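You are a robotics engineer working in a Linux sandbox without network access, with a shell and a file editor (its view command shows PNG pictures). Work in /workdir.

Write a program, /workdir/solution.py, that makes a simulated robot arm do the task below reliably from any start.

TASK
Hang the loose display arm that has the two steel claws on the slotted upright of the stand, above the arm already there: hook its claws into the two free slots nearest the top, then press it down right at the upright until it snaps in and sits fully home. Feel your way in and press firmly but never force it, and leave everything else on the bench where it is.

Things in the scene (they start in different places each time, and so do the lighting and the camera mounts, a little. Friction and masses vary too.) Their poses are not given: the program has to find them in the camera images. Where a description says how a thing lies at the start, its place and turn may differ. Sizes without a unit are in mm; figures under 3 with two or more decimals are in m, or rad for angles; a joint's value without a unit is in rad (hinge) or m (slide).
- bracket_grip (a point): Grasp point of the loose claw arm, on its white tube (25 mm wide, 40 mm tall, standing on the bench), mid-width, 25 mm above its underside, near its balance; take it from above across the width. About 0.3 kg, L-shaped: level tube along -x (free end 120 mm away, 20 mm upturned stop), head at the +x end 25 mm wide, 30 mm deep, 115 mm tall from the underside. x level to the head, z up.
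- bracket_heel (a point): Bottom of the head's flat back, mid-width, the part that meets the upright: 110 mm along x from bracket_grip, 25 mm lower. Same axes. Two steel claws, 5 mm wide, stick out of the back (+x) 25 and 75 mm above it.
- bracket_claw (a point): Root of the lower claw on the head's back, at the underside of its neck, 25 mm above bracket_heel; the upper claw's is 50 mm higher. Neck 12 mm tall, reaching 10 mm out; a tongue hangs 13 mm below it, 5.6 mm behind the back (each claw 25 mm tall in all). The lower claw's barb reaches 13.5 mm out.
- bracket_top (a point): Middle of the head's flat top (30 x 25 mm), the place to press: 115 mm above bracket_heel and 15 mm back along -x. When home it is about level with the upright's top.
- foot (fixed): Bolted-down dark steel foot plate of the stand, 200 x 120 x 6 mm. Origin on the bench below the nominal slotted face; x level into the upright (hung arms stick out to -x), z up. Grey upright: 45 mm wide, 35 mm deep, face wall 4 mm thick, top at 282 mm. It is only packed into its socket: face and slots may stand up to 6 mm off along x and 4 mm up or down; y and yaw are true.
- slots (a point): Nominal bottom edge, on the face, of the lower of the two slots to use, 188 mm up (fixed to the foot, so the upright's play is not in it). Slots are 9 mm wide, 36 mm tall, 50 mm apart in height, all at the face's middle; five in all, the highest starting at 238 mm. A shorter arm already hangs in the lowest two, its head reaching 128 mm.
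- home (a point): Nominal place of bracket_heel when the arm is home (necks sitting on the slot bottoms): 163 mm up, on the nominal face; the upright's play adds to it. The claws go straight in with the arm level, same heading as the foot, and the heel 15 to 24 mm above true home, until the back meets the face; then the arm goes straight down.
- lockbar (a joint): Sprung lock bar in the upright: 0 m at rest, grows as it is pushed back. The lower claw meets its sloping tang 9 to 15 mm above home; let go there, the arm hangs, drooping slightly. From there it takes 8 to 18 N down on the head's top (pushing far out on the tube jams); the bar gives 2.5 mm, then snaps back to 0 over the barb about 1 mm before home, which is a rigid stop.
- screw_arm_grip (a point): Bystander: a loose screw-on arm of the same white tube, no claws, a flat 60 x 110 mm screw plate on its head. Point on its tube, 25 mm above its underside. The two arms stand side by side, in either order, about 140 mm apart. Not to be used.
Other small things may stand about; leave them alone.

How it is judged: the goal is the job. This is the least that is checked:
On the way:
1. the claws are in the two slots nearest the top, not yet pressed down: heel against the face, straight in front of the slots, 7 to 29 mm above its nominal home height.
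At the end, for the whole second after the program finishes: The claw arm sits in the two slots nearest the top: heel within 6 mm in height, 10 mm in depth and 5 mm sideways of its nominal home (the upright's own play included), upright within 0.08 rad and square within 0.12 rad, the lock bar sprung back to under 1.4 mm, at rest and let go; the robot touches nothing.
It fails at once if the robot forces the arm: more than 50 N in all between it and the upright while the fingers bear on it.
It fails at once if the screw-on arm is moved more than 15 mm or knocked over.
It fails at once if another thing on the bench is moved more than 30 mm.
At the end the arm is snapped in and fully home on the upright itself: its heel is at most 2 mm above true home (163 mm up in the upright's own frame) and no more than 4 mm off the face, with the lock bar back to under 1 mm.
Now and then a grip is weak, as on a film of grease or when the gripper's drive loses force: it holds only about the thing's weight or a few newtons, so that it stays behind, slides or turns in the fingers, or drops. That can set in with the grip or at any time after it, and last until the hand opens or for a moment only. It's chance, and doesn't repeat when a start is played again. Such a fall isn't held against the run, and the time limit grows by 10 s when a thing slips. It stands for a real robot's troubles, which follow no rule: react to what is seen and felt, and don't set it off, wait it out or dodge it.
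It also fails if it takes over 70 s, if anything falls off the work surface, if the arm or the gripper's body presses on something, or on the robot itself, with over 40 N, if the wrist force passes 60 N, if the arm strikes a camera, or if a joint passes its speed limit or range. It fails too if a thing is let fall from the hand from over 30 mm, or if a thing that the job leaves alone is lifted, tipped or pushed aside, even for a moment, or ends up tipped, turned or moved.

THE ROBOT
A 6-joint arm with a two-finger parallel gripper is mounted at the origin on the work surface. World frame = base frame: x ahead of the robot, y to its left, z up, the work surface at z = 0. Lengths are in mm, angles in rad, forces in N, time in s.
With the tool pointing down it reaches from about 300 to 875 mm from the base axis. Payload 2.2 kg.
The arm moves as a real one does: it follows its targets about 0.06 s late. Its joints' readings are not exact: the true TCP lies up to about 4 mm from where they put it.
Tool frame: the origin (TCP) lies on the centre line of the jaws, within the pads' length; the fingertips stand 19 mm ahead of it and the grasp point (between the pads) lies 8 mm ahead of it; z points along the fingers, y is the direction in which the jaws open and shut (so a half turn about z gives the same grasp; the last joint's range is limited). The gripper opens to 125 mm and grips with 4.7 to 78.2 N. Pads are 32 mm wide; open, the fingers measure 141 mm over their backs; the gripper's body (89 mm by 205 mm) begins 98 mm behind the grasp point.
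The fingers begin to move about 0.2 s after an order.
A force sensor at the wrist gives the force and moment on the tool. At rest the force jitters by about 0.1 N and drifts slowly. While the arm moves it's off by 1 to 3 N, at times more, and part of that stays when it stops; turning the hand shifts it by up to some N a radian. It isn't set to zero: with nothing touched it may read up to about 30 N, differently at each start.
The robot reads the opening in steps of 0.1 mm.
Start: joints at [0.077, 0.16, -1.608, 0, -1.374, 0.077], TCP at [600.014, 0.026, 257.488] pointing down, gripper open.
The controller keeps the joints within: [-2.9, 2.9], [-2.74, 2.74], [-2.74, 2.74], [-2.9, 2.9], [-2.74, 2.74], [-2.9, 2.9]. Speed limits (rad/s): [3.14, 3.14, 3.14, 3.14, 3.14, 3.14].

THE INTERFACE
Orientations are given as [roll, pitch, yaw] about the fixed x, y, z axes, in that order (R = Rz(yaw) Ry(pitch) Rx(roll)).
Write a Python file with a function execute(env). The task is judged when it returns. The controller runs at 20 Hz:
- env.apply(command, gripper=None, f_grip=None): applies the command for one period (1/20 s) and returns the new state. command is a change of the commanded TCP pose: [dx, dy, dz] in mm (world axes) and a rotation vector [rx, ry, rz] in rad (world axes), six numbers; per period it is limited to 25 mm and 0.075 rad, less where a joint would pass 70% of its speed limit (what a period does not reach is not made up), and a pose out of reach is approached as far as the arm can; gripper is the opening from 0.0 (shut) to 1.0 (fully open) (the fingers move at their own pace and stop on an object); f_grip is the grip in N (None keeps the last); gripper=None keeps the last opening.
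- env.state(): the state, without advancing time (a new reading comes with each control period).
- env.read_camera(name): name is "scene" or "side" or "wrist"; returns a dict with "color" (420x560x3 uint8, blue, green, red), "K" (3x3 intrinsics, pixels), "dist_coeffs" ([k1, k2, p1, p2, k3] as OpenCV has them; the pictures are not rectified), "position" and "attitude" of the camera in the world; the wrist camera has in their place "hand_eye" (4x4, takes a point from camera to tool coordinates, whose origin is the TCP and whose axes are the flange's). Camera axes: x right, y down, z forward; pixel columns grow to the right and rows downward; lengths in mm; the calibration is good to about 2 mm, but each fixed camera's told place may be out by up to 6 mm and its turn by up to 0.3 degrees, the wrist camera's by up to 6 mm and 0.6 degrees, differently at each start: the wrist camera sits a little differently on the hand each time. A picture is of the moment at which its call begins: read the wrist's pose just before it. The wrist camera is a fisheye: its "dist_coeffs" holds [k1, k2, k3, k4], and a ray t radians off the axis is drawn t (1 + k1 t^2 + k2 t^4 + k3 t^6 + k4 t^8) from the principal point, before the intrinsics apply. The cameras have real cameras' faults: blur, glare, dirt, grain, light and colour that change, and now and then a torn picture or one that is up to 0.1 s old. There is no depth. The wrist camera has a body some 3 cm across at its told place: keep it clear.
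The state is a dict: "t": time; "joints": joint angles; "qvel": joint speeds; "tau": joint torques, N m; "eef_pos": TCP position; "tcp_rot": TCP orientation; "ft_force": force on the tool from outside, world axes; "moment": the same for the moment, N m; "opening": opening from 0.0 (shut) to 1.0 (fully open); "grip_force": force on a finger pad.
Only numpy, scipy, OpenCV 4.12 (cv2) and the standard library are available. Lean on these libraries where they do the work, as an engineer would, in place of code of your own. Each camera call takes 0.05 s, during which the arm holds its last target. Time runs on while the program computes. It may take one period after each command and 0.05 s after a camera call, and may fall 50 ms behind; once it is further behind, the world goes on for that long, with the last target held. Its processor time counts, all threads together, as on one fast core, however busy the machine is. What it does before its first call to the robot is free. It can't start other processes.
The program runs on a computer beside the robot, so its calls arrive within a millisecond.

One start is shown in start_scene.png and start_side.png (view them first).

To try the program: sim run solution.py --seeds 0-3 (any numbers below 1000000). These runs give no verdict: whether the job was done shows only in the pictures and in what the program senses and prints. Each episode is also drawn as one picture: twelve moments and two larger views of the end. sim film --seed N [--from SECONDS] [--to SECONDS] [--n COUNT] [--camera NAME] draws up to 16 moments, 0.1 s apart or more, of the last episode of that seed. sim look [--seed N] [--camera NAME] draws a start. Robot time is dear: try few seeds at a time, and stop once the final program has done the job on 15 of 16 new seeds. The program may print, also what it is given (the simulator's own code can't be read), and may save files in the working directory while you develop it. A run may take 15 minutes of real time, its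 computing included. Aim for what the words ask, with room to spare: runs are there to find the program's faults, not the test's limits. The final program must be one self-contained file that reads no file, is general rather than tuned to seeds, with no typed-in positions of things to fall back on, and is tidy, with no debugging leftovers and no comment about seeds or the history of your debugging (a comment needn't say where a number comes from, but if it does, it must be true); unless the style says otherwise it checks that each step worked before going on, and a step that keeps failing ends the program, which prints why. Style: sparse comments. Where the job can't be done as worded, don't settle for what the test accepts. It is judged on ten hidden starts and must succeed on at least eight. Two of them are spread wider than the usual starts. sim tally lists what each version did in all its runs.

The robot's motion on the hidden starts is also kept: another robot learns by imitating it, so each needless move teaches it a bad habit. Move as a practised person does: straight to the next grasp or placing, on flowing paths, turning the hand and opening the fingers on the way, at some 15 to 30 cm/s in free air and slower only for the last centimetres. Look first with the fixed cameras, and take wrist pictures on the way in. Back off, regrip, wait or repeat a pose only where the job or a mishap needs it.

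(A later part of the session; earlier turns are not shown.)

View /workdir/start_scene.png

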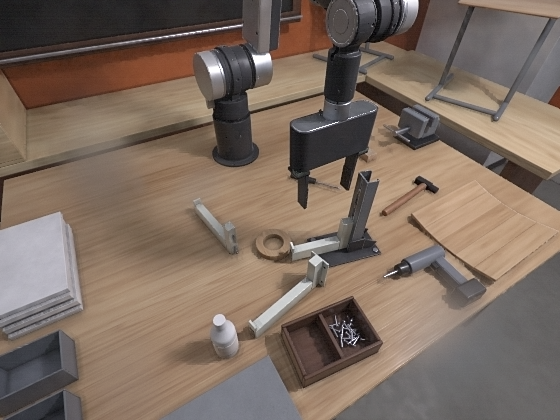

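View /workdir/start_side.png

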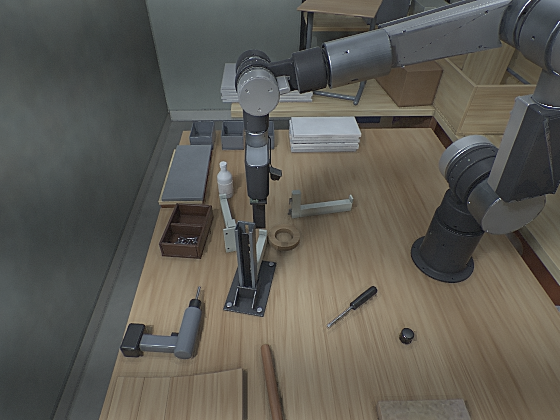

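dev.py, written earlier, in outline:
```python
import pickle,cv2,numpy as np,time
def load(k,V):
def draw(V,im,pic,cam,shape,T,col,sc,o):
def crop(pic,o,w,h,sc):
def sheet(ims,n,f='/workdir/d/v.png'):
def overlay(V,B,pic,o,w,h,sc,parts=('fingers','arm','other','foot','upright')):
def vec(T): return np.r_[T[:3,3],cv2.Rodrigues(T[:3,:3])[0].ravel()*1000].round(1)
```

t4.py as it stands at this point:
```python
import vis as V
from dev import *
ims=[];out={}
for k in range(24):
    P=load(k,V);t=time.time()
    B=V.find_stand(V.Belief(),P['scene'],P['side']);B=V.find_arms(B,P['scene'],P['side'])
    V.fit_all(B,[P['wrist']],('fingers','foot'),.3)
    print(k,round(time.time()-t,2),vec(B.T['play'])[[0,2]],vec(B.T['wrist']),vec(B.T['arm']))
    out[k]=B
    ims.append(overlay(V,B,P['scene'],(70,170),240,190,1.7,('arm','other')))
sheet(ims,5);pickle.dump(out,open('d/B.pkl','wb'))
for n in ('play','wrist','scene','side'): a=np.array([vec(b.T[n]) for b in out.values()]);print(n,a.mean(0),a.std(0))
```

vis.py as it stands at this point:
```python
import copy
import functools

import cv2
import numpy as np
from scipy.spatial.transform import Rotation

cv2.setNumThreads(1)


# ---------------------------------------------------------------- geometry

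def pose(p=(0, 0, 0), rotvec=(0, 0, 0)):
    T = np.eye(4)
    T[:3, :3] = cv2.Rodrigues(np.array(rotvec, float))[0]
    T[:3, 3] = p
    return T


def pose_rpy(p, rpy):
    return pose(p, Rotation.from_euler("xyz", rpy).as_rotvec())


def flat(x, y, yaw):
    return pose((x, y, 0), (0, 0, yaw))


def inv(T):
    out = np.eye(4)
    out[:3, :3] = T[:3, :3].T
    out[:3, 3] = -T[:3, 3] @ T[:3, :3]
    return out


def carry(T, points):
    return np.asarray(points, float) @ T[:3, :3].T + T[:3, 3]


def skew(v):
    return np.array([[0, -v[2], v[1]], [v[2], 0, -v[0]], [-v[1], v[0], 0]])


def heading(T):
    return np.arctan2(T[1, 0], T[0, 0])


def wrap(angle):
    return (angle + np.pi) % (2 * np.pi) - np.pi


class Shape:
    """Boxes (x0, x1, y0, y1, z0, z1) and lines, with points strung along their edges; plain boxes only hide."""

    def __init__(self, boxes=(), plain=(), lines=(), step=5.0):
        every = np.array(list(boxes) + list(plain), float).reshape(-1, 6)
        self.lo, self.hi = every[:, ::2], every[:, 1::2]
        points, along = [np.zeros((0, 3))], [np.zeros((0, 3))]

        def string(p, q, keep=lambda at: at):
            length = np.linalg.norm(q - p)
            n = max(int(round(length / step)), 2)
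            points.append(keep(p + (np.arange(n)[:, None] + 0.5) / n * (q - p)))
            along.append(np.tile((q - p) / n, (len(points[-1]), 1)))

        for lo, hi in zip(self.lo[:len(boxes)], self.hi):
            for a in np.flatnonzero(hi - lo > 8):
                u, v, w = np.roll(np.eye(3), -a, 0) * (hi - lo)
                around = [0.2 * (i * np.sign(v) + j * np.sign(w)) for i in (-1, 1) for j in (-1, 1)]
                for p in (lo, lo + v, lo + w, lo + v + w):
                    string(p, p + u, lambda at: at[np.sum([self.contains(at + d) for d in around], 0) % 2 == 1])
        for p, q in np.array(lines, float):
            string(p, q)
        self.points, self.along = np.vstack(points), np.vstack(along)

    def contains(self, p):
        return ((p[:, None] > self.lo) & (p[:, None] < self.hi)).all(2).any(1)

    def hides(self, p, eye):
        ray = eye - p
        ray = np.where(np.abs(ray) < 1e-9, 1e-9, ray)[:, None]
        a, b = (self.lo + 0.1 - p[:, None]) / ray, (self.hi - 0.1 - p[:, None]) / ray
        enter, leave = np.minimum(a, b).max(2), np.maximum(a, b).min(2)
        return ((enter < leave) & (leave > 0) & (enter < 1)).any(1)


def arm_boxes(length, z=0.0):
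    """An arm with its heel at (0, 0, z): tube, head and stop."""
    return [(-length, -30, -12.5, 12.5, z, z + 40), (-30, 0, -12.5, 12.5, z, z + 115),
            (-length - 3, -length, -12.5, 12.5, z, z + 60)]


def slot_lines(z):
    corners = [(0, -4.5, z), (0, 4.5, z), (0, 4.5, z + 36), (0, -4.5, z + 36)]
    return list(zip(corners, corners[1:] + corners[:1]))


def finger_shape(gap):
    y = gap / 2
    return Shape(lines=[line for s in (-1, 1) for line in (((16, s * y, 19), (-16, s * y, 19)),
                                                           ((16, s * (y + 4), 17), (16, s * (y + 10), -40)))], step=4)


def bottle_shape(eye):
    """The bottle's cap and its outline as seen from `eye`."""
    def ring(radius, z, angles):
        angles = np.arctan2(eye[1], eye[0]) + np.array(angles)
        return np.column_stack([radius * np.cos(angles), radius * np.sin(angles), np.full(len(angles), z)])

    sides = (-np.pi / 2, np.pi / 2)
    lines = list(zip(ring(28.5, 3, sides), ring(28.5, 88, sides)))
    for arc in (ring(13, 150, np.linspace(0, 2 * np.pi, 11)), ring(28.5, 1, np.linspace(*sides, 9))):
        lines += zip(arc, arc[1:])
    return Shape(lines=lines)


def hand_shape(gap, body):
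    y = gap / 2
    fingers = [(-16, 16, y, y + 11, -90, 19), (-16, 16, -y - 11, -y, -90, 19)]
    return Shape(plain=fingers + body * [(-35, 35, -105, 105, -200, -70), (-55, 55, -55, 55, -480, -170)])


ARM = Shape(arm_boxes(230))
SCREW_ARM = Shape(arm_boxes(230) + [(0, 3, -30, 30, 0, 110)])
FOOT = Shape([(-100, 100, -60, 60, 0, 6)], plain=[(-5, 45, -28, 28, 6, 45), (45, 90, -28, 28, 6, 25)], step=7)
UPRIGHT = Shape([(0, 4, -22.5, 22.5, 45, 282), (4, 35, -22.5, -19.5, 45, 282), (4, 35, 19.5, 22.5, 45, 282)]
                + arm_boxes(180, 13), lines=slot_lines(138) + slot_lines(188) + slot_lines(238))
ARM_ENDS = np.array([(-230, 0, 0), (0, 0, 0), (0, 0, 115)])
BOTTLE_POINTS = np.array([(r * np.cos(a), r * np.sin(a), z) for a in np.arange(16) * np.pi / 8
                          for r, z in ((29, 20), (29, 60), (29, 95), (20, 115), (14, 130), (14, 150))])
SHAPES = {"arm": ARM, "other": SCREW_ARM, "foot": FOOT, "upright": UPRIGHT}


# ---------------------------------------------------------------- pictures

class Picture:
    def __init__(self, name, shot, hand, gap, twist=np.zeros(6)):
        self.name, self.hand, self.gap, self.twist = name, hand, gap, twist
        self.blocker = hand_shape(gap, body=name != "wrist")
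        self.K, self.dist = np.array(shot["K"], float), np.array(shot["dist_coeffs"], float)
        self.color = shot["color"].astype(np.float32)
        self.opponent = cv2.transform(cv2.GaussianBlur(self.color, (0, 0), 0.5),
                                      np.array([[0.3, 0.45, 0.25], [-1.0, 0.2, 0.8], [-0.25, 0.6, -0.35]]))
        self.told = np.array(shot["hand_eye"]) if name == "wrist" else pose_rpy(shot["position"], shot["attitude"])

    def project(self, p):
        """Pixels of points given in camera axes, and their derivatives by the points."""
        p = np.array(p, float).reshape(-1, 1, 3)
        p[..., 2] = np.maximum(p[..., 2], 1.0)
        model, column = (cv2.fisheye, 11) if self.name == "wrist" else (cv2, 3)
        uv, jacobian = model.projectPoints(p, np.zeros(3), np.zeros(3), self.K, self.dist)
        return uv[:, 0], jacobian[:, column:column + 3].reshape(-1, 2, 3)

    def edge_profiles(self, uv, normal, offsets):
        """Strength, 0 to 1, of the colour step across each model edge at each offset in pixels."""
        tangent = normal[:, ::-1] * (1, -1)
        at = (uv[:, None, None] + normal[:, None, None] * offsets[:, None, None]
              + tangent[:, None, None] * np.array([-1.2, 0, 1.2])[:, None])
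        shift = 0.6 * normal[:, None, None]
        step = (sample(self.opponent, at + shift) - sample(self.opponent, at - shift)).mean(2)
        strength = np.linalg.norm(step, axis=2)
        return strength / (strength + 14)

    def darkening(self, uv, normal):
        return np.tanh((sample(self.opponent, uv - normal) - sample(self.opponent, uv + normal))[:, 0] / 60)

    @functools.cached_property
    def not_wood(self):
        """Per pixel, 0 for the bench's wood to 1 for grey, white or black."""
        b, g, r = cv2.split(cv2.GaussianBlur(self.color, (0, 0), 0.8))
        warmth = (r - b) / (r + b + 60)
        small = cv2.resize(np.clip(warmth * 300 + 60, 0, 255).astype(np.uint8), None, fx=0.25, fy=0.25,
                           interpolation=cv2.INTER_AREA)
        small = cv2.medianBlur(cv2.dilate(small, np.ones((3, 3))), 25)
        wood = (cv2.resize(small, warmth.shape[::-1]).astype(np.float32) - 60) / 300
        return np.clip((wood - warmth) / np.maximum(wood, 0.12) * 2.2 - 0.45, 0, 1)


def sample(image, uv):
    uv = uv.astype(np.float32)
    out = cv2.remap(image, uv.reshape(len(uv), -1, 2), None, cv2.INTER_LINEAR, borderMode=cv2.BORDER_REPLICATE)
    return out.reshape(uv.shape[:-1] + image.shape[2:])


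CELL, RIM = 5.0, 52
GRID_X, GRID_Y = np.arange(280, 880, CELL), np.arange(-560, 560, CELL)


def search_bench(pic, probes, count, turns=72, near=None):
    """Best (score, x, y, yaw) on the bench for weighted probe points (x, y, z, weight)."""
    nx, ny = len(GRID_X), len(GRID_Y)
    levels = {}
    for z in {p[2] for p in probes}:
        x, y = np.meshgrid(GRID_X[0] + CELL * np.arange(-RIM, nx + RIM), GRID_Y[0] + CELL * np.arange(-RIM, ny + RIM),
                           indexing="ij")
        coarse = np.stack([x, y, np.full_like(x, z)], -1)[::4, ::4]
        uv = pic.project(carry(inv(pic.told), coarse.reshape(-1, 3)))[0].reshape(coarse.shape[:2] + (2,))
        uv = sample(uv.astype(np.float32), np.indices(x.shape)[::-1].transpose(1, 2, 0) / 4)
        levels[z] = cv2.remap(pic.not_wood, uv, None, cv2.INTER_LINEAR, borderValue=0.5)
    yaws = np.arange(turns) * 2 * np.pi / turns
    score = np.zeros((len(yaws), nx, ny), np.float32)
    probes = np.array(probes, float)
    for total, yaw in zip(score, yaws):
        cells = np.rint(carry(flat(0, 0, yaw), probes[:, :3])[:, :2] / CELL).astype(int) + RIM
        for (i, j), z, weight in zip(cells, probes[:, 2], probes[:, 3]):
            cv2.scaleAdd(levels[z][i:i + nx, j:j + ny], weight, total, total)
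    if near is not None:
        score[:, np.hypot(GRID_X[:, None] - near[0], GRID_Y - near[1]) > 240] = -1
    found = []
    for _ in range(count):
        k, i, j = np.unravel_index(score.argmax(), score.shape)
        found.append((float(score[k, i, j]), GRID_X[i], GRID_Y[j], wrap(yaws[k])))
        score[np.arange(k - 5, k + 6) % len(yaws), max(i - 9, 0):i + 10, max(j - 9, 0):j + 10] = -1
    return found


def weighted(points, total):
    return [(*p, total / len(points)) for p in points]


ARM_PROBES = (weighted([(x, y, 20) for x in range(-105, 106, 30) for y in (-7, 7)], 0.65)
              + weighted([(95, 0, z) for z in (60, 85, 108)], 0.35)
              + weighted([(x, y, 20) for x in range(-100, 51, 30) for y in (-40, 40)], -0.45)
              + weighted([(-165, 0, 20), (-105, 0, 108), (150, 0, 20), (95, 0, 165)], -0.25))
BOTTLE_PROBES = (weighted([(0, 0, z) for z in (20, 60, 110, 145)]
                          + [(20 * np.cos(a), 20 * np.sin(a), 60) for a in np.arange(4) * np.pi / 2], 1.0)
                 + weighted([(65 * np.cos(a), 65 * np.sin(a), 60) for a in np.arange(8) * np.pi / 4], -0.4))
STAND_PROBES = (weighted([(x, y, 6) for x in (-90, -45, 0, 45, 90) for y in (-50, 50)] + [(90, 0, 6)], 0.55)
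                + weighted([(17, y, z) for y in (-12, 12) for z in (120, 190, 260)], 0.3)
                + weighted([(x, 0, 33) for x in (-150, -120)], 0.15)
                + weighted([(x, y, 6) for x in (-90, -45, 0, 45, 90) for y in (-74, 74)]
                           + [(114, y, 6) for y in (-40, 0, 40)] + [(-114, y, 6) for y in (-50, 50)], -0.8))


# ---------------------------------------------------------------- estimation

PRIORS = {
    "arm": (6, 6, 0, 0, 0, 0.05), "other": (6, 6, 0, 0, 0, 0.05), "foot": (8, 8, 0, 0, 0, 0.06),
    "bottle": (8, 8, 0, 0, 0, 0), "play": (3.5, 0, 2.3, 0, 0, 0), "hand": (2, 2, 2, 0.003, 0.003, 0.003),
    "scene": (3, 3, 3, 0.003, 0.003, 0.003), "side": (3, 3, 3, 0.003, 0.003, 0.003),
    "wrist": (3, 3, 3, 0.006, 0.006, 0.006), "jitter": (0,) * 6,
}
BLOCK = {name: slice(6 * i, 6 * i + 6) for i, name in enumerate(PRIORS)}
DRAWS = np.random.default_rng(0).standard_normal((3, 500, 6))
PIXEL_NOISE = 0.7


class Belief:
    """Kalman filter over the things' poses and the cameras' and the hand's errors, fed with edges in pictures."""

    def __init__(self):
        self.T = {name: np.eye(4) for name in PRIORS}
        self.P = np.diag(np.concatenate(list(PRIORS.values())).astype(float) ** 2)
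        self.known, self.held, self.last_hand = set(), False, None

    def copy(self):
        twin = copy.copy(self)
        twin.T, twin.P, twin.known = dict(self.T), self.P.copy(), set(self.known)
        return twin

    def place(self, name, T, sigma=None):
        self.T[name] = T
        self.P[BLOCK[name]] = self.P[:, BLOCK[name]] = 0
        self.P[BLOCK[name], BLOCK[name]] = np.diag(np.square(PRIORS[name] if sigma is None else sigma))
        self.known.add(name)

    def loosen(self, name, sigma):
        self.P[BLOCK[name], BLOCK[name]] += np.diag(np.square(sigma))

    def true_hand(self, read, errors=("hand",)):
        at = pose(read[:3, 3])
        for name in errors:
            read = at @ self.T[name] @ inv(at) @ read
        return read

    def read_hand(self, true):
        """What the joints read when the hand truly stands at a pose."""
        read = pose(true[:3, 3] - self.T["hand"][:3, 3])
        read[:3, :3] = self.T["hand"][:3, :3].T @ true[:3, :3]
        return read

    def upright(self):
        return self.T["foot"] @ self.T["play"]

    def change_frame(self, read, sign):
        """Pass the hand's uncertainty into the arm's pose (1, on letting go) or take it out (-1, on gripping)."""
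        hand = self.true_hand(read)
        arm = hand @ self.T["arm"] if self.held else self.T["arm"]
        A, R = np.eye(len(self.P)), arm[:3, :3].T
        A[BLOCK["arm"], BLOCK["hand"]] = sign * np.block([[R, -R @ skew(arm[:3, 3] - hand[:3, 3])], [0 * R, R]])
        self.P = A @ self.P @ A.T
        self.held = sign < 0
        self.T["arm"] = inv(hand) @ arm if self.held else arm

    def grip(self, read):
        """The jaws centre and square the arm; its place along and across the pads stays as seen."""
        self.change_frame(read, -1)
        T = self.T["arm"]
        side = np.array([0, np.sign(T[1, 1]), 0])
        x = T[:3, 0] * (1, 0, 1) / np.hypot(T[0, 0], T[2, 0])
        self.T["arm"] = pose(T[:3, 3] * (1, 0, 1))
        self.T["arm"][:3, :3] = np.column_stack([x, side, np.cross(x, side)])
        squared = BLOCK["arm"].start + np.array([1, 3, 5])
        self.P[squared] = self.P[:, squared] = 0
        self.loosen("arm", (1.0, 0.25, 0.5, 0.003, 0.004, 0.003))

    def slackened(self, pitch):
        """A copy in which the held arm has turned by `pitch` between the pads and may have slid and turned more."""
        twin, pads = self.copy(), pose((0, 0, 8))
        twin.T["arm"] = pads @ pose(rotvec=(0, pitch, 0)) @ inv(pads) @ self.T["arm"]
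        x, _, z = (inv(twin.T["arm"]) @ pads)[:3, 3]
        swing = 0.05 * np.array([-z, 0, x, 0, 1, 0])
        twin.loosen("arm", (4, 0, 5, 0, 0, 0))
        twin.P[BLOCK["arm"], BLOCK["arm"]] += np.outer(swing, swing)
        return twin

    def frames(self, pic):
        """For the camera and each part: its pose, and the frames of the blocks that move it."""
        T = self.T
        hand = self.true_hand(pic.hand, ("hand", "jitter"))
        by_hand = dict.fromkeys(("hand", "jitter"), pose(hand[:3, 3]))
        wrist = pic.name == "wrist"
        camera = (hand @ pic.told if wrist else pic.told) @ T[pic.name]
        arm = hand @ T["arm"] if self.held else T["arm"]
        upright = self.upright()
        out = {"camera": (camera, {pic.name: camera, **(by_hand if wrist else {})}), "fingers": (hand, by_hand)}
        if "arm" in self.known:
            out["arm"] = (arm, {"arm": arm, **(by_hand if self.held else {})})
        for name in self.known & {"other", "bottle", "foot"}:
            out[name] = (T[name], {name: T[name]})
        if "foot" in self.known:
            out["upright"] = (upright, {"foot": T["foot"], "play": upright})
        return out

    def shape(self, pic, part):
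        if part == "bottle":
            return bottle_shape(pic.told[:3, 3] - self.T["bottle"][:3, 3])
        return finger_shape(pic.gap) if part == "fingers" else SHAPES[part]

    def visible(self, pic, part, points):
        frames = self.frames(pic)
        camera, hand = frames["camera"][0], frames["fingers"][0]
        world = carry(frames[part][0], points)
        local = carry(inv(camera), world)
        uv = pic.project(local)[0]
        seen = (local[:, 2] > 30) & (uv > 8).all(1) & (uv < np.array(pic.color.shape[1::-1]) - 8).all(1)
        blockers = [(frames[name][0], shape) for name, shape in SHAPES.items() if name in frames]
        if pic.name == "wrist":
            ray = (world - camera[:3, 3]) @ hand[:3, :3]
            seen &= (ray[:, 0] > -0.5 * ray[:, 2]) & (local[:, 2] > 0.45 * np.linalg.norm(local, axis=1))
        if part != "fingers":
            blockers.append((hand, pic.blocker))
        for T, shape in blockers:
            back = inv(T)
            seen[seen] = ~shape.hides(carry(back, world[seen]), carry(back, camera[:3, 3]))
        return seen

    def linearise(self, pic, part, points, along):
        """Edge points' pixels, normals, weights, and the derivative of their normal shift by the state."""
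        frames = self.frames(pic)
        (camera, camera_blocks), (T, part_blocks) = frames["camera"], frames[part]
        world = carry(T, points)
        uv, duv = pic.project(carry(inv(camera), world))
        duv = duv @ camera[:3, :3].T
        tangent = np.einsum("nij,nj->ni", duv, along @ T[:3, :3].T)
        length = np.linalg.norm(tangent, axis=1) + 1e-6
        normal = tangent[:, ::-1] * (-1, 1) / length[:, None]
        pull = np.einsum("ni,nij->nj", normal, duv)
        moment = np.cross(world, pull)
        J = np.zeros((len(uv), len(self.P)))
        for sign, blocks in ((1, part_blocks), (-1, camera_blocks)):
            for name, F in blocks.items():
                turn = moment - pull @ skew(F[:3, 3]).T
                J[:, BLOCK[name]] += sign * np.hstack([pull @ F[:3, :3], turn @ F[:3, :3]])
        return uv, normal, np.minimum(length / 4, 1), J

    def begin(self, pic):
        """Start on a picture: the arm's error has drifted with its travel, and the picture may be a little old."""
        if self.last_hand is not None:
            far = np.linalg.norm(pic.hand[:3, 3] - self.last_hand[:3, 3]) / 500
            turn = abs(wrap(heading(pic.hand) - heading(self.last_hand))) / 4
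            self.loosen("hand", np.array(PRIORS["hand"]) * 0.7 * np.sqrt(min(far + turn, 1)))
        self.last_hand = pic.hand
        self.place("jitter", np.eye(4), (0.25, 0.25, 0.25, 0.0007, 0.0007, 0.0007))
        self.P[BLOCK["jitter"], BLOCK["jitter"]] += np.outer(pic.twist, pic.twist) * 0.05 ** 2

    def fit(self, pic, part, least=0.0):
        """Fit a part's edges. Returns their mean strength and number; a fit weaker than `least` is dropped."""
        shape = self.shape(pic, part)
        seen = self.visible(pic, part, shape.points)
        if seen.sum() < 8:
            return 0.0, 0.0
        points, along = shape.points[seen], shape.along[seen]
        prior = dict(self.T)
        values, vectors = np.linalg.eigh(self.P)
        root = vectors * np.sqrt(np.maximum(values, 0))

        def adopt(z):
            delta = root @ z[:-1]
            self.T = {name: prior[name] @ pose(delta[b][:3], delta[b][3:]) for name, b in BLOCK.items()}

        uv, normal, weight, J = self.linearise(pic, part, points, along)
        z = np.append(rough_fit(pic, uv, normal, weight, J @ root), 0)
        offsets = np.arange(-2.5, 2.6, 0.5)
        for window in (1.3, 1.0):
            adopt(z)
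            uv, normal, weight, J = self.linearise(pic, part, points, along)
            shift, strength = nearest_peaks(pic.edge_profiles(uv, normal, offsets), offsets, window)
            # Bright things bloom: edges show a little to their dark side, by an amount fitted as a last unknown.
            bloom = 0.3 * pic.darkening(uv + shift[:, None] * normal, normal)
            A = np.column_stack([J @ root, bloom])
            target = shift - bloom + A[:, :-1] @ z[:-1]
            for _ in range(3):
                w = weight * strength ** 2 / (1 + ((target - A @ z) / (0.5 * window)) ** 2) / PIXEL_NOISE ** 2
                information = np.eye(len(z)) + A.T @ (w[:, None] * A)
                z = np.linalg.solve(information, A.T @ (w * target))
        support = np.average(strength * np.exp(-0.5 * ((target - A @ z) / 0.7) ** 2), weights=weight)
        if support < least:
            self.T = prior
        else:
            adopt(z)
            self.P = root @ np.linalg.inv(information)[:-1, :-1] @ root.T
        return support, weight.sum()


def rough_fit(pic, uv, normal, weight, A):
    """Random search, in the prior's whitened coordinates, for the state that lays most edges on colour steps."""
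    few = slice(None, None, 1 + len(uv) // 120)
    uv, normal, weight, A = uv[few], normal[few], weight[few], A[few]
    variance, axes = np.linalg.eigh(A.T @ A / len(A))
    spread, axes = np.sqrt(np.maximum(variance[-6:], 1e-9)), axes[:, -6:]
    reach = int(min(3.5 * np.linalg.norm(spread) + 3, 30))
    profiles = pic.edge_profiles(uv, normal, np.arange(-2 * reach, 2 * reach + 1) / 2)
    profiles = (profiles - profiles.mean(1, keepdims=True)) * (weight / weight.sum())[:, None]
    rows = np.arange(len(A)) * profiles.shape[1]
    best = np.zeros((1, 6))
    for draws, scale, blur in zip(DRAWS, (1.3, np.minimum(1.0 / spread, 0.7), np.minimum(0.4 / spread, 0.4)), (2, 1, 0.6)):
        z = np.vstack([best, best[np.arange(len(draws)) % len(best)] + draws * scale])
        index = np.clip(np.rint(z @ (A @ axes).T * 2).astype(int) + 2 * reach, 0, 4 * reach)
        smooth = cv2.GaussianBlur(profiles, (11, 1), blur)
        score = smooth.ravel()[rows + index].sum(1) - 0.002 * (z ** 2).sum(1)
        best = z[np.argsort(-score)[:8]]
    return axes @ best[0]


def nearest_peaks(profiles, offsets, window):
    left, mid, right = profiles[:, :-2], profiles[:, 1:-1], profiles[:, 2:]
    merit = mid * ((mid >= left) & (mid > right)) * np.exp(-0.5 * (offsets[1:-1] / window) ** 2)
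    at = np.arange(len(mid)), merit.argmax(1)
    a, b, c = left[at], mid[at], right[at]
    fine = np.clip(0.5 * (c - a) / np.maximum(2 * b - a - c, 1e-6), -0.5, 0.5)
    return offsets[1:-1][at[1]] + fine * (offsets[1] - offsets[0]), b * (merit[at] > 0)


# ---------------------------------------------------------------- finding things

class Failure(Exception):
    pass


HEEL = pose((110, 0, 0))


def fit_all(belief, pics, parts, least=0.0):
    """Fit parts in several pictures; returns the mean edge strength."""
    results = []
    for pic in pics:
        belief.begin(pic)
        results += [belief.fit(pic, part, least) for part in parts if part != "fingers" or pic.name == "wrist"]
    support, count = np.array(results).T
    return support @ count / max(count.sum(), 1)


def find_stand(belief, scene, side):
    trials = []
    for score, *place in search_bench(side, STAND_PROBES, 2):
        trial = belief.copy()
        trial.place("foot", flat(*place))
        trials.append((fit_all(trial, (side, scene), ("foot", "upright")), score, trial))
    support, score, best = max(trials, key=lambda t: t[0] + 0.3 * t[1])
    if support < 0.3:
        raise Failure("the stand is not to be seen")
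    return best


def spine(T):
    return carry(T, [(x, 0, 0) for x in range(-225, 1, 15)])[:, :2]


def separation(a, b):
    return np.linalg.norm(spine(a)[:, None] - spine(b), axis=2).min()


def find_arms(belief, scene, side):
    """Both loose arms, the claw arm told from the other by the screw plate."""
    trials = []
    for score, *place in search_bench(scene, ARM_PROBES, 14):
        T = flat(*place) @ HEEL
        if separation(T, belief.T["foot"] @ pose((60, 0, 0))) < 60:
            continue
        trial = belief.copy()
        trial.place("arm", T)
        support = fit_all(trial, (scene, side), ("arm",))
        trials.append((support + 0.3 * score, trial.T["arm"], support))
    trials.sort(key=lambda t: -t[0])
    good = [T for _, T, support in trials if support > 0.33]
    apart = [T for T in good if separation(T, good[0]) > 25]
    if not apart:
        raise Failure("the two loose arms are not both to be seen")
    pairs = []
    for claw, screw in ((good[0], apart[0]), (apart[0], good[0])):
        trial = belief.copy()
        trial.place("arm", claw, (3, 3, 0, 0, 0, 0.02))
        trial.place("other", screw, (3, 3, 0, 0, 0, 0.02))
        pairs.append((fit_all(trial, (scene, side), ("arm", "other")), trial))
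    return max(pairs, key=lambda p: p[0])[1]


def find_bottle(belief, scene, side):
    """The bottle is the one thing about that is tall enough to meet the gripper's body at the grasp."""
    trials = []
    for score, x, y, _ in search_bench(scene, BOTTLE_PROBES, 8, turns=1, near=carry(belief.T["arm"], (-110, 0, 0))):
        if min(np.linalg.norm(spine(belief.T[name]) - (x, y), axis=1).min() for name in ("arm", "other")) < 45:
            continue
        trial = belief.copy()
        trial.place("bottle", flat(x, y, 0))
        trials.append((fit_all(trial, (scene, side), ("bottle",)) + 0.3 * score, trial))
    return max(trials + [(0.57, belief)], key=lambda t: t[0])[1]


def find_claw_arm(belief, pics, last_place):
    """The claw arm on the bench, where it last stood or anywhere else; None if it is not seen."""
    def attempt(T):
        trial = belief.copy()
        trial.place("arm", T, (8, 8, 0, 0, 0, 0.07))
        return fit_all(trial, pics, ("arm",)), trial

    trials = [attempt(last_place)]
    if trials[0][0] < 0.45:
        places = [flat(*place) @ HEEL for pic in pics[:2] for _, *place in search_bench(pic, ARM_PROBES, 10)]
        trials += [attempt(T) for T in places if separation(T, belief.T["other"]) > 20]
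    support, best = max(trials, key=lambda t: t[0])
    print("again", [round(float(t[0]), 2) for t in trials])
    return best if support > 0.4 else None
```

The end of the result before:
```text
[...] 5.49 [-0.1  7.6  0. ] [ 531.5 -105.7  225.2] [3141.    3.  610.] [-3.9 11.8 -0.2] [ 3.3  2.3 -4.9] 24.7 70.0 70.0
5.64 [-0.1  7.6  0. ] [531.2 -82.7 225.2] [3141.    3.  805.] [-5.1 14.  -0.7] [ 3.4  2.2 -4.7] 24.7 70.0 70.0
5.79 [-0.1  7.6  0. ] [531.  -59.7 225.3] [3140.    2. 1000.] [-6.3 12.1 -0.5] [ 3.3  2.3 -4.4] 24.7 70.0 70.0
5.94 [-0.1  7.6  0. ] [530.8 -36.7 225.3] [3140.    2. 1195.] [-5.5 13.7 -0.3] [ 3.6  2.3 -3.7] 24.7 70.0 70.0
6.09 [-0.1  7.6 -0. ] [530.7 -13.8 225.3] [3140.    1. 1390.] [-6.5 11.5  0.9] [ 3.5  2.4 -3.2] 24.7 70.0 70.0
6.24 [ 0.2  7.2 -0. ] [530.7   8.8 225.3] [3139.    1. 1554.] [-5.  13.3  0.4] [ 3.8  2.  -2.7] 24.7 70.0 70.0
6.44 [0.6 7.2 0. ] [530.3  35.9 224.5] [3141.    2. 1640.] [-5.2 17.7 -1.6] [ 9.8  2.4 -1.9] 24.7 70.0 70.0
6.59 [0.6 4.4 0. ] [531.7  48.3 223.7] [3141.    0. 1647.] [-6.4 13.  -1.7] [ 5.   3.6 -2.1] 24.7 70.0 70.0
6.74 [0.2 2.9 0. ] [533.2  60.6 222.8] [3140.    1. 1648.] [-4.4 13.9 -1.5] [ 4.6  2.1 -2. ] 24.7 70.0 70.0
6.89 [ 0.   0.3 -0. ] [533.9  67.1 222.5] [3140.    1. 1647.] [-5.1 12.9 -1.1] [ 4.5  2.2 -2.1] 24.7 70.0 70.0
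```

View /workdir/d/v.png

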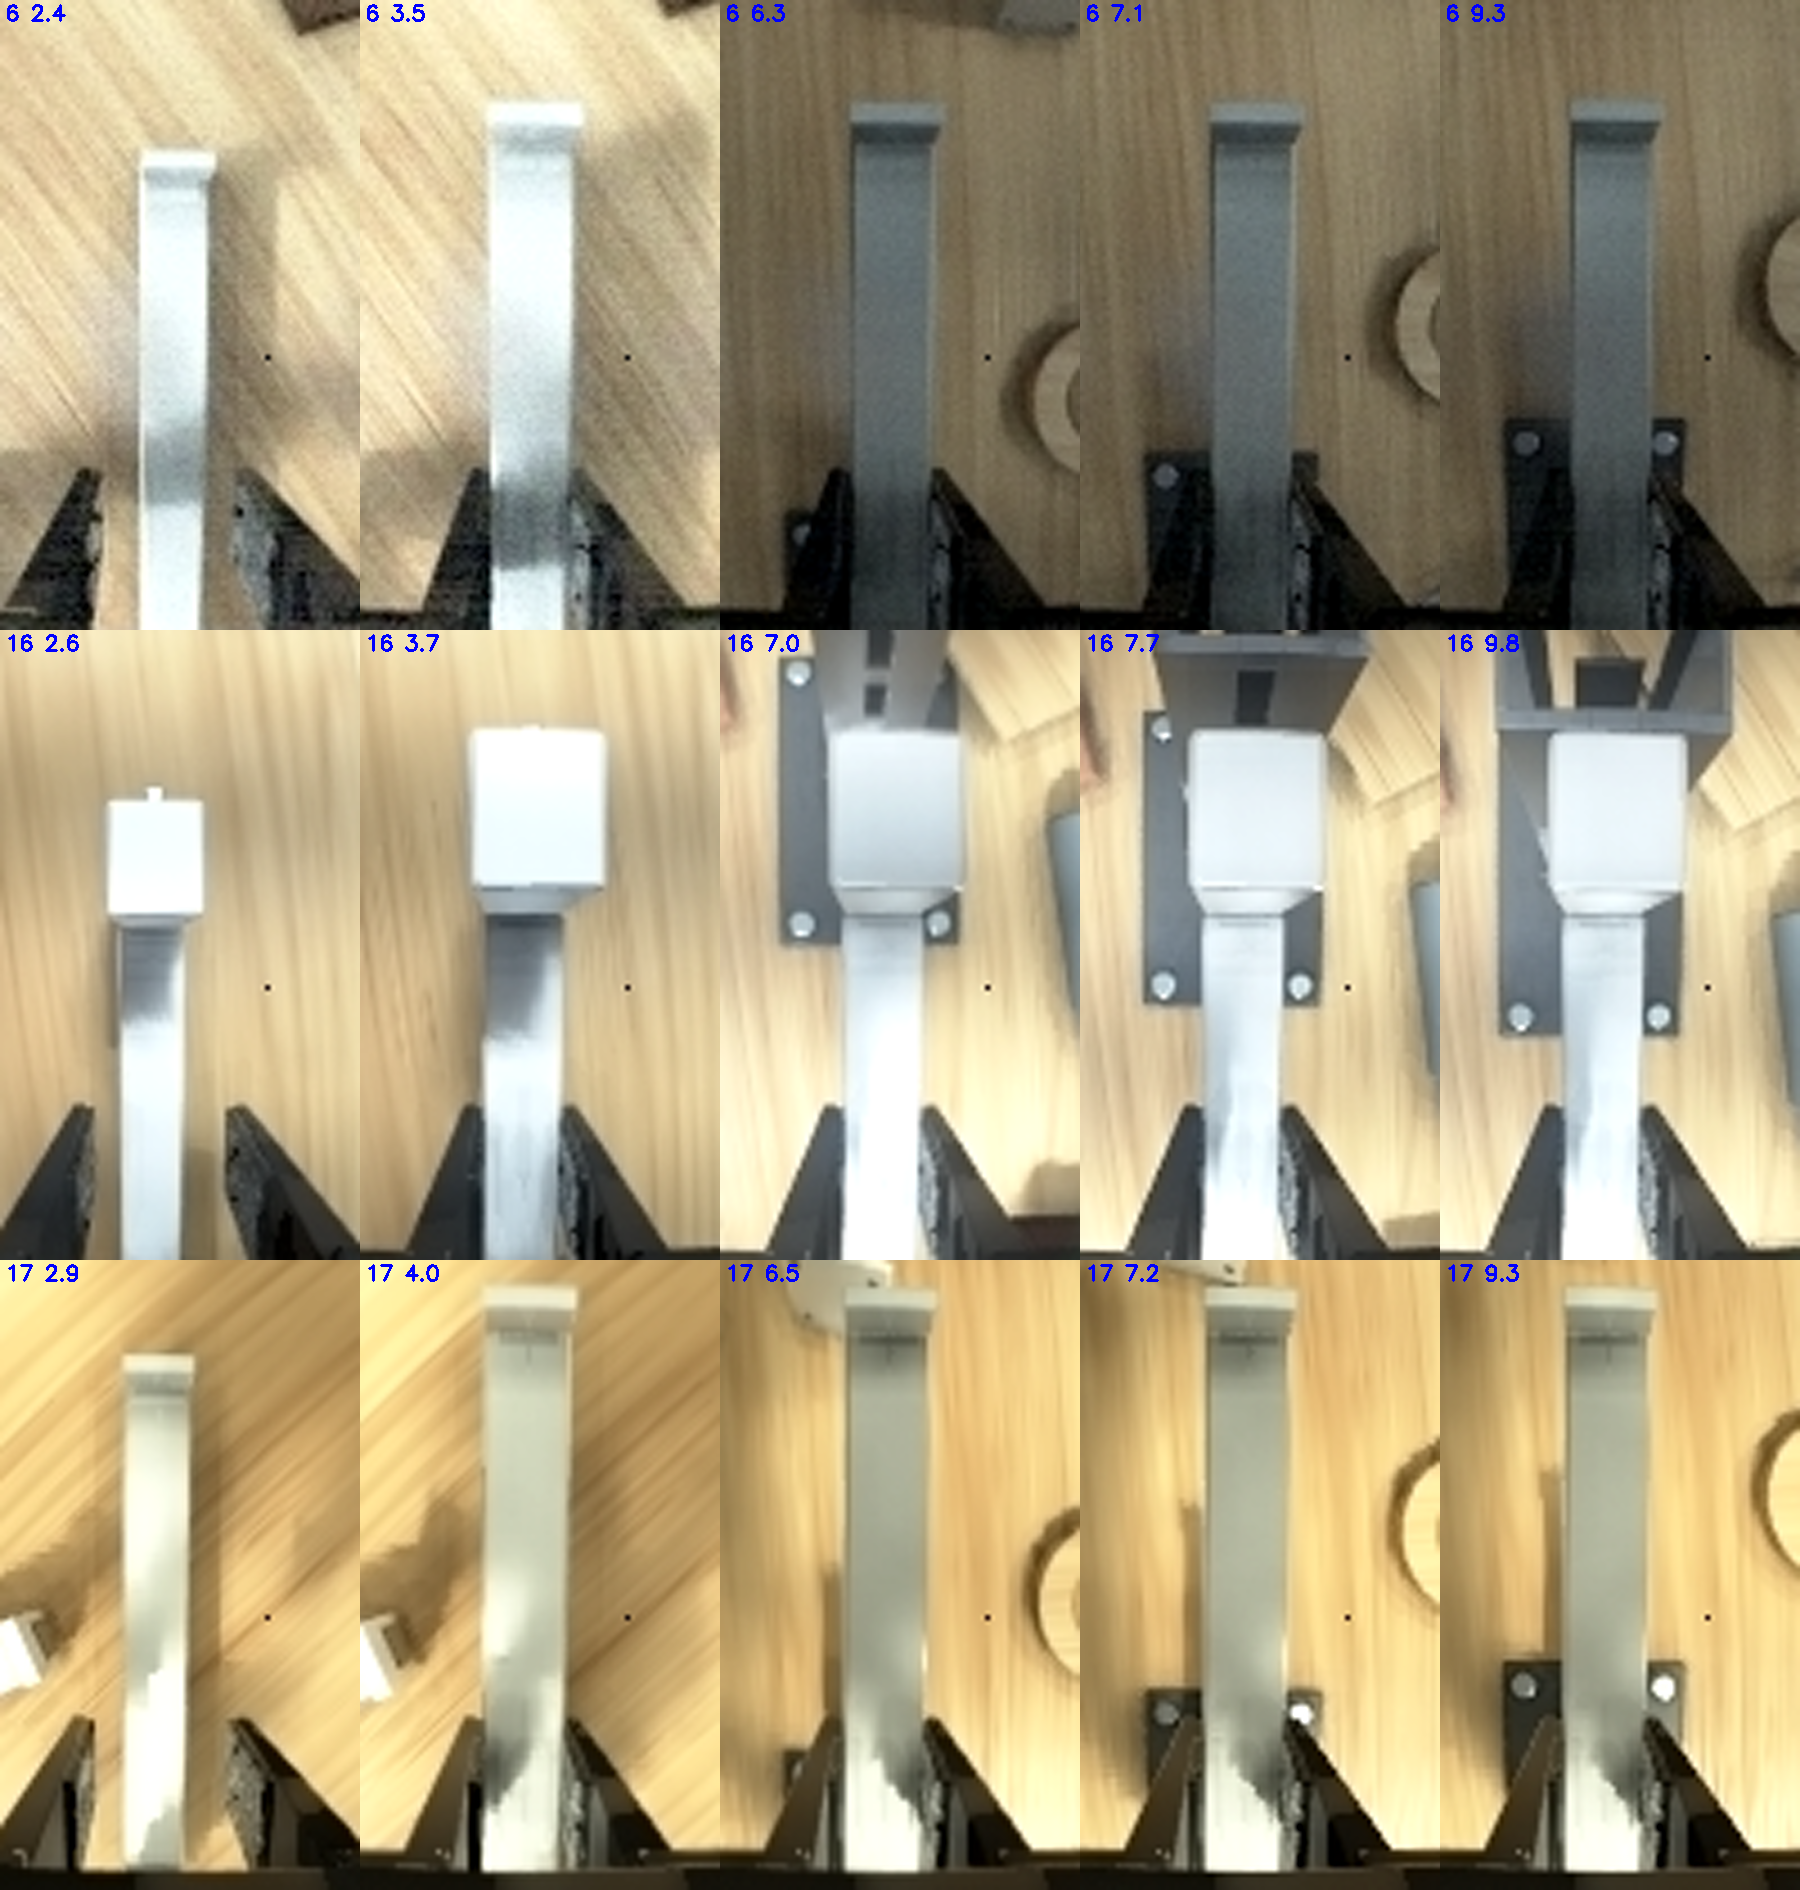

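```bash
cd /workdir; mkdir -p d/old; cp d/r*.pkl d/old/; python3 - <<'E'
s=open('vis.py').read()
def rep(a,b,new):
    global s
    i=s.index(a);j=s.index(b,i);s=s[:i]+new+s[j:]
rep("    def fit(self","def nearest_peaks",'''    def fit(self, pics, part, least=0.0):
        """Fit a part's edges in pictures of one moment; returns their mean strength. Below `least` it is not kept."""
        views = []
        for pic in pics:
            shape = self.shape(pic, part)
            seen = self.visible(pic, part, shape.points)
            if seen.sum() >= 8:
                views.append((pic, shape.points[seen], shape.along[seen]))
        if not views:
            return 0.0
        prior = dict(self.T)
        values, vectors = np.linalg.eigh(self.P)
        root = vectors * np.sqrt(np.maximum(values, 0))

        def adopt(z):
            delta = root @ z[:len(root)]
            self.T = {name: prior[name] @ pose(delta[b][:3], delta[b][3:]) for name, b in BLOCK.items()}

        def edges():
            each = [self.linearise(pic, part, points, along) for pic, points, along in views]
            lines = [(view[0], uv, normal) for view, (uv, normal, _, _) in zip(views, each)]
            return lines, np.concatenate([e[2] for e in each]), np.vstack([e[3] for e in each]) @ root

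        z = np.append(rough_fit(*edges()), np.zeros(len(views)))
        offsets = np.arange(-2.5, 2.6, 0.5)
        for window in (1.3, 1.0):
            adopt(z)
            lines, weight, A = edges()
            peaks = [nearest_peaks(pic.edge_profiles(uv, n, offsets), offsets, window) for pic, uv, n in lines]
            shift, strength = np.hstack(peaks)
            # Bright things bloom: edges show a little to their dark side, by an amount fitted for each picture.
            bloom = 0.3 * block_diag(*[pic.darkening(uv + peak[0][:, None] * n, n)
                                       for (pic, uv, n), peak in zip(lines, peaks)]).T
            target = shift - bloom.sum(1) + A @ z[:len(root)]
            A = np.hstack([A, bloom])
            for _ in range(3):
                w = weight * strength ** 2 / (1 + ((target - A @ z) / (0.5 * window)) ** 2) / PIXEL_NOISE ** 2
                information = np.eye(len(z)) + A.T @ (w[:, None] * A)
                z = np.linalg.solve(information, A.T @ (w * target))
        support = np.average(strength * np.exp(-0.5 * ((target - A @ z) / 0.7) ** 2), weights=weight)
        if support < least:
            self.T = prior
        else:
            adopt(z)
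            self.P = root @ np.linalg.inv(information)[:len(root), :len(root)] @ root.T
        return support


def rough_fit(lines, weight, A):
    """Random search, in the prior's whitened coordinates, for the state that lays most edges on colour steps."""
    few = np.arange(len(A)) % (1 + len(A) // (120 * len(lines))) == 0
    masks = np.split(few, np.cumsum([len(uv) for _, uv, _ in lines])[:-1])
    weight, A = weight[few], A[few]
    variance, axes = np.linalg.eigh(A.T @ A / len(A))
    spread, axes = np.sqrt(np.maximum(variance[-6:], 1e-9)), axes[:, -6:]
    reach = int(min(3.5 * np.linalg.norm(spread) + 3, 30))
    offsets = np.arange(-2 * reach, 2 * reach + 1) / 2
    profiles = np.vstack([pic.edge_profiles(uv[m], n[m], offsets) for (pic, uv, n), m in zip(lines, masks) if m.any()])
    profiles = (profiles - profiles.mean(1, keepdims=True)) * (weight / weight.sum())[:, None]
    rows = np.arange(len(A)) * len(offsets)
    best = np.zeros((1, 6))
    scales = (1.3, np.minimum(1.0 / spread, 0.7), np.minimum(0.4 / spread, 0.4))
    for draws, scale, blur in zip(DRAWS, scales, (2, 1, 0.6)):
        z = np.vstack([best, best[np.arange(len(draws)) % len(best)] + draws * scale])
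        index = np.clip(np.rint(z @ (A @ axes).T * 2).astype(int) + 2 * reach, 0, 4 * reach)
        smooth = cv2.GaussianBlur(profiles, (11, 1), blur)
        score = smooth.ravel()[rows + index].sum(1) - 0.002 * (z ** 2).sum(1)
        best = z[np.argsort(-score)[:8]]
    return axes @ best[0]


''')
rep("def fit_all(","def find_stand",'''def fit_all(belief, pics, parts, least=0.0):
    """Fit parts one after another; returns their mean edge strength."""
    belief.begin(pics[0])
    return np.mean([belief.fit(pics, part, least) for part in parts])


''')
s=s.replace("from scipy.spatial","from scipy.linalg import block_diag\nfrom scipy.spatial")
s=s.replace("[(-35, 35, -105, 105, -200, -70), (-55, 55, -55, 55, -480, -170)])","""[(-18, 18, -y - 50, y + 50, -90, -78), (-34, 34, -85, 85, -195, -88),
                                         (-22, 22, -104, 104, -195, -88), (-50, 50, -50, 50, -480, -195)])""")
open('vis.py','w').write(s)
E
cat > t10.py <<'E'
import vis as V,sys
from dev import *
for k in range(18):
    L=pickle.load(open(f'd/old/r{k}.pkl','rb'))
    def pic(i):
        n,t,c,h,g,tw=L['pics'][i];return V.Picture(n,c,h,g,tw)
    ls=[l for l in L['looks'] if l[0]=='side' and l[2]==('foot','upright') and l[6]]
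    n,i,parts,r,T,known,held,P=ls[0]
    B=V.Belief();B.T,B.known,B.held,B.P=T,known,held,P;pics=[pic(i+j) for j in range(3)]
    def rel(b):
        T=V.inv(b.upright())@b.true_hand(pics[0].hand)@b.T['arm'];return np.r_[T[:3,3]-(0,0,163),T[2,0]*1000].round(1)
    out=[]
    for b in [B.copy(),B.slackened(0),B.slackened(.12),B.slackened(-.12)]:
        t=time.time();s=V.fit_all(b,pics,('arm',));out.append('%.3f %s'%(s,rel(b)))
    print(k,'F' if T['arm'][0,3]<0 else '-',' | '.join(out),round(time.time()-t,3))
E
python3 t10.py; python3 t4.py | tail -28 | cut -c1-100
```

```text
0 F 0.435 [-22.5   0.7  19.4   2.2] | 0.443 [-21.4   0.6  20.3   8.2] | 0.442 [-21.3   0.6  20.2   6. ] | 0.434 [-20.8   0.6  20.5  11.5] 0.019
1 - 0.550 [-22.7  -0.5  19.8   3.9] | 0.554 [-22.8  -0.5  19.6   3.6] | 0.535 [-21.2  -0.6  22.   16.1] | 0.529 [-24.2  -0.6  18.6  -7.3] 0.017
2 - 0.584 [-21.7   0.4  20.1  -1.1] | 0.584 [-22.    0.4  20.9  -0.1] | 0.569 [-20.1   0.4  22.6  12.6] | 0.580 [-21.9   0.4  21.7   5.2] 0.015
3 F 0.516 [-21.4   0.7  20.2   3.6] | 0.536 [-19.8   0.7  21.5  16.5] | 0.519 [-20.4   0.7  20.6   8.9] | 0.537 [-19.1   0.5  25.4  39.6] 0.016
4 - 0.582 [-21.    0.8  19.6   0.5] | 0.584 [-20.3   0.7  20.8   6.8] | 0.558 [-17.8   0.8  22.3  16.3] | 0.581 [-20.5   0.8  20.3   3. ] 0.016
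5 - 0.611 [-21.6   1.9  20.9  -3.8] | 0.605 [-21.9   1.9  22.   -3.2] | 0.595 [-21.3   1.8  23.7   9. ] | 0.596 [-22.2   1.9  21.7  -6.4] 0.017
6 F 0.535 [-22.7   1.8  21.6   2. ] | 0.554 [-21.3   1.7  23.4  10.8] | 0.522 [-22.5   1.7  22.4   2.6] | 0.536 [-21.5   1.7  23.8  13.6] 0.016
7 F 0.459 [-23.9   2.7  21.7   4.5] | 0.470 [-24.1   2.5  22.4   0.8] | 0.484 [-25.2   2.5  21.7  -5.1] | 0.464 [-23.4   2.6  22.8   6.9] 0.015
8 - 0.585 [-22.9   0.5  20.1  -1.4] | 0.591 [-22.8   0.5  20.9   0.9] | 0.539 [-17.8   0.1  25.3  24.8] | 0.588 [-23.1   0.5  20.5  -3. ] 0.016
9 - 0.554 [-23.8  -0.4  18.8  -1.2] | 0.595 [-26.3  -0.3  10.4 -56.1] | 0.512 [-20.4  -0.4  32.1  76.2] | 0.601 [-26.8  -0.3   9.3 -62.3] 0.014
10 F 0.550 [-22.5   1.9  20.8   4.8] | 0.557 [-22.3   1.9  21.6  10.3] | 0.560 [-20.8   1.9  21.7  12.7] | 0.552 [-22.    2.   21.7  13.7] 0.017
11 F 0.536 [-24.7   1.4  21.    7.3] | 0.545 [-24.2   1.3  22.2  16.5] | 0.537 [-23.9   1.3  22.   14.9] | 0.552 [-24.5   1.3  22.2  19.4] 0.015
12 F 0.536 [-24.3   0.8  20.2   1.7] | 0.538 [-23.8   0.7  21.2   1.6] | 0.533 [-25.2   0.7  19.8  -5.7] | 0.569 [-18.4   1.2  23.9  37.7] 0.017
13 - 0.559 [-22.3   0.4  19.9  -2.7] | 0.565 [-23.    0.4  19.3  -9.8] | 0.501 [-17.7   0.1  24.1  15.4] | 0.578 [-23.6   0.5  18.1 -14.6] 0.014
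14 F 0.602 [-23.8   1.5  19.6   0.9] | 0.602 [-24.9   1.6  18.6  -0.4] | 0.574 [-21.9   1.6  20.4   7.4] | 0.609 [-15.4   1.7  24.1  47.4] 0.014
15 - 0.547 [-22.3   1.   19.7   1.4] | 0.548 [-22.6   1.   19.5  -1. ] | 0.535 [-21.6   1.   20.8  11.7] | 0.541 [-22.8   0.9  19.2  -3.9] 0.015
16 - 0.536 [-21.2   1.3  18.2   2.4] | 0.537 [-21.2   1.3  17.    1.7] | 0.516 [-20.6   1.2  18.8  13.5] | 0.518 [-22.8   1.2  15.7 -13.5] 0.017
17 F 0.580 [-22.2   0.   20.5   2.5] | 0.607 [-18.1   0.1  22.9  20.5] | 0.599 [-19.6   0.1  21.9  12.4] | 0.595 [-18.9   0.1  22.6  19.5] 0.014
0 0.35 [4.7 1.1] [-0.9 -2.7  2.1  2.9 -1.8  1.1] [  460.3  -451.     -0.      0.     -0.  -2575.2]
1 0.31 [4.4 2.2] [ 3.9 -1.4  0.6  4.   2.4  1.7] [  616.3  -365.      0.     -0.     -0.  -1224. ]
2 0.32 [ 1.7 -1.8] [ 0.2 -2.8 -1.2  4.  -5.4 -1.4] [ 630.6 -210.9   -0.     0.    -0.  1494. ]
3 0.36 [-4.1  0.3] [ 0.4  0.7  2.8  5.1 -0.8  1.2] [ 511.1 -347.1   -0.    -0.    -0.  3057.5]
4 0.29 [2.3 2.8] [ 0.3  1.8 -1.5 -1.9 -0.1  1.9] [ 414.1 -274.4    0.    -0.    -0.  1561.2]
5 0.35 [ 4.1 -2.3] [-0.8  3.9  0.2 -4.4 -1.8 -1.8] [ 571.3 -140.9    0.     0.    -0.   650.3]
6 0.33 [4.9 3.2] [-0.8 -0.2  3.   3.2 -3.6  1.9] [  474.4  -381.1    -0.      0.     -0.  -2167.1]
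7 0.36 [4.3 0.4] [ 1.9  0.5  1.5  2.1 -1.2  1.3] [  436.   -452.5     0.     -0.      0.  -2768.6]
8 0.3 [ 5.1 -0.3] [ 1.7 -0.8  1.8  3.1  1.5 -3.1] [ 598.7 -223.4    0.     0.     0.  1170.7]
9 0.31 [1.5 4.2] [-1.3  0.2  2.1 -0.9 -5.3 -1.9] [ 582.2 -154.5    0.     0.    -0.  1229.2]
10 0.31 [0.1 2. ] [ 4.8 -1.5 -2.   3.5 -3.8 -1.1] [ 373.8 -248.6    0.     0.     0.  2574.5]
11 0.34 [-3.8 -1.6] [-1.3 -3.3 -0.7  4.7 -2.5 -0.6] [ 281.8 -316.6    0.     0.    -0.  2963.2]
12 0.31 [ 4.  -1.1] [ 0.9  1.6  3.9  1.6  0.4 -0.7] [  445.8  -319.5     0.     -0.     -0.  -2920.5
13 0.32 [-0.6 -0.2] [-2.5 -0.   2.2 -0.8 -4.1 -2.1] [ 628.1 -224.7   -0.     0.     0.  1145. ]
14 0.29 [2.1 1.9] [-0.5 -1.7  0.5  2.7 -1.7 -0.7] [  501.8  -343.4     0.     -0.     -0.  -2083.3]
15 0.3 [4.3 2.1] [4.2 0.1 0.9 3.5 1.3 0.5] [ 490.3 -343.7   -0.     0.     0.    73.4]
16 0.29 [2.3 2.6] [ 1.4 -2.1  1.9  6.6 -1.3  0.5] [  495.7  -479.1    -0.     -0.      0.  -1679.5]
17 0.32 [-2.3  1. ] [ 1.4  2.9  4.1  0.7 -2.2 -2.8] [ 376.2 -344.6   -0.    -0.    -0.  2379.1]
18 0.28 [5.1 2.5] [-0.1 -2.9  2.2  3.5 -2.9 -0.7] [ 404.4 -229.9   -0.     0.     0.  2045.8]
19 0.32 [4.2 3.1] [ 3.3 -0.5  0.3 -0.1 -0.5 -3.6] [ 613.6 -322.1    0.     0.     0.   632.5]
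20 0.31 [-0.4 -1.5] [0.3 0.5 3.3 4.9 0.6 2.3] [ 509.3 -281.5    0.     0.     0.  2816.9]
21 0.32 [ 3.  -0.3] [ 0.1  1.9  1.8  0.4 -2.7  0.1] [ 660.2 -248.     0.    -0.     0.   946.9]
22 0.27 [0.1 2.6] [-0.4 -0.9 -0.8 -0.  -2.1  1.7] [ 515.2 -208.6    0.    -0.    -0.   846.6]
23 0.34 [ 2.7 -1.6] [-0.5 -1.3  3.8  5.1 -1.5 -3.1] [  393.4  -324.6     0.     -0.     -0.  -2484.8
play [2.07 0.   0.89 0.   0.   0.  ] [2.7  0.   1.86 0.   0.   0.  ]
wrist [ 0.65 -0.33  1.37  2.23 -1.63 -0.39] [1.83 1.83 1.71 2.57 1.99 1.78]
scene [-0.16 -1.1  -1.04  0.83 -0.67  0.06] [0.82 1.27 0.98 1.57 0.9  1.22]
side [ 1.7  -0.24  0.26  0.48  1.17  0.79] [1.2  1.12 0.77 1.38 1.46 1.47]
```

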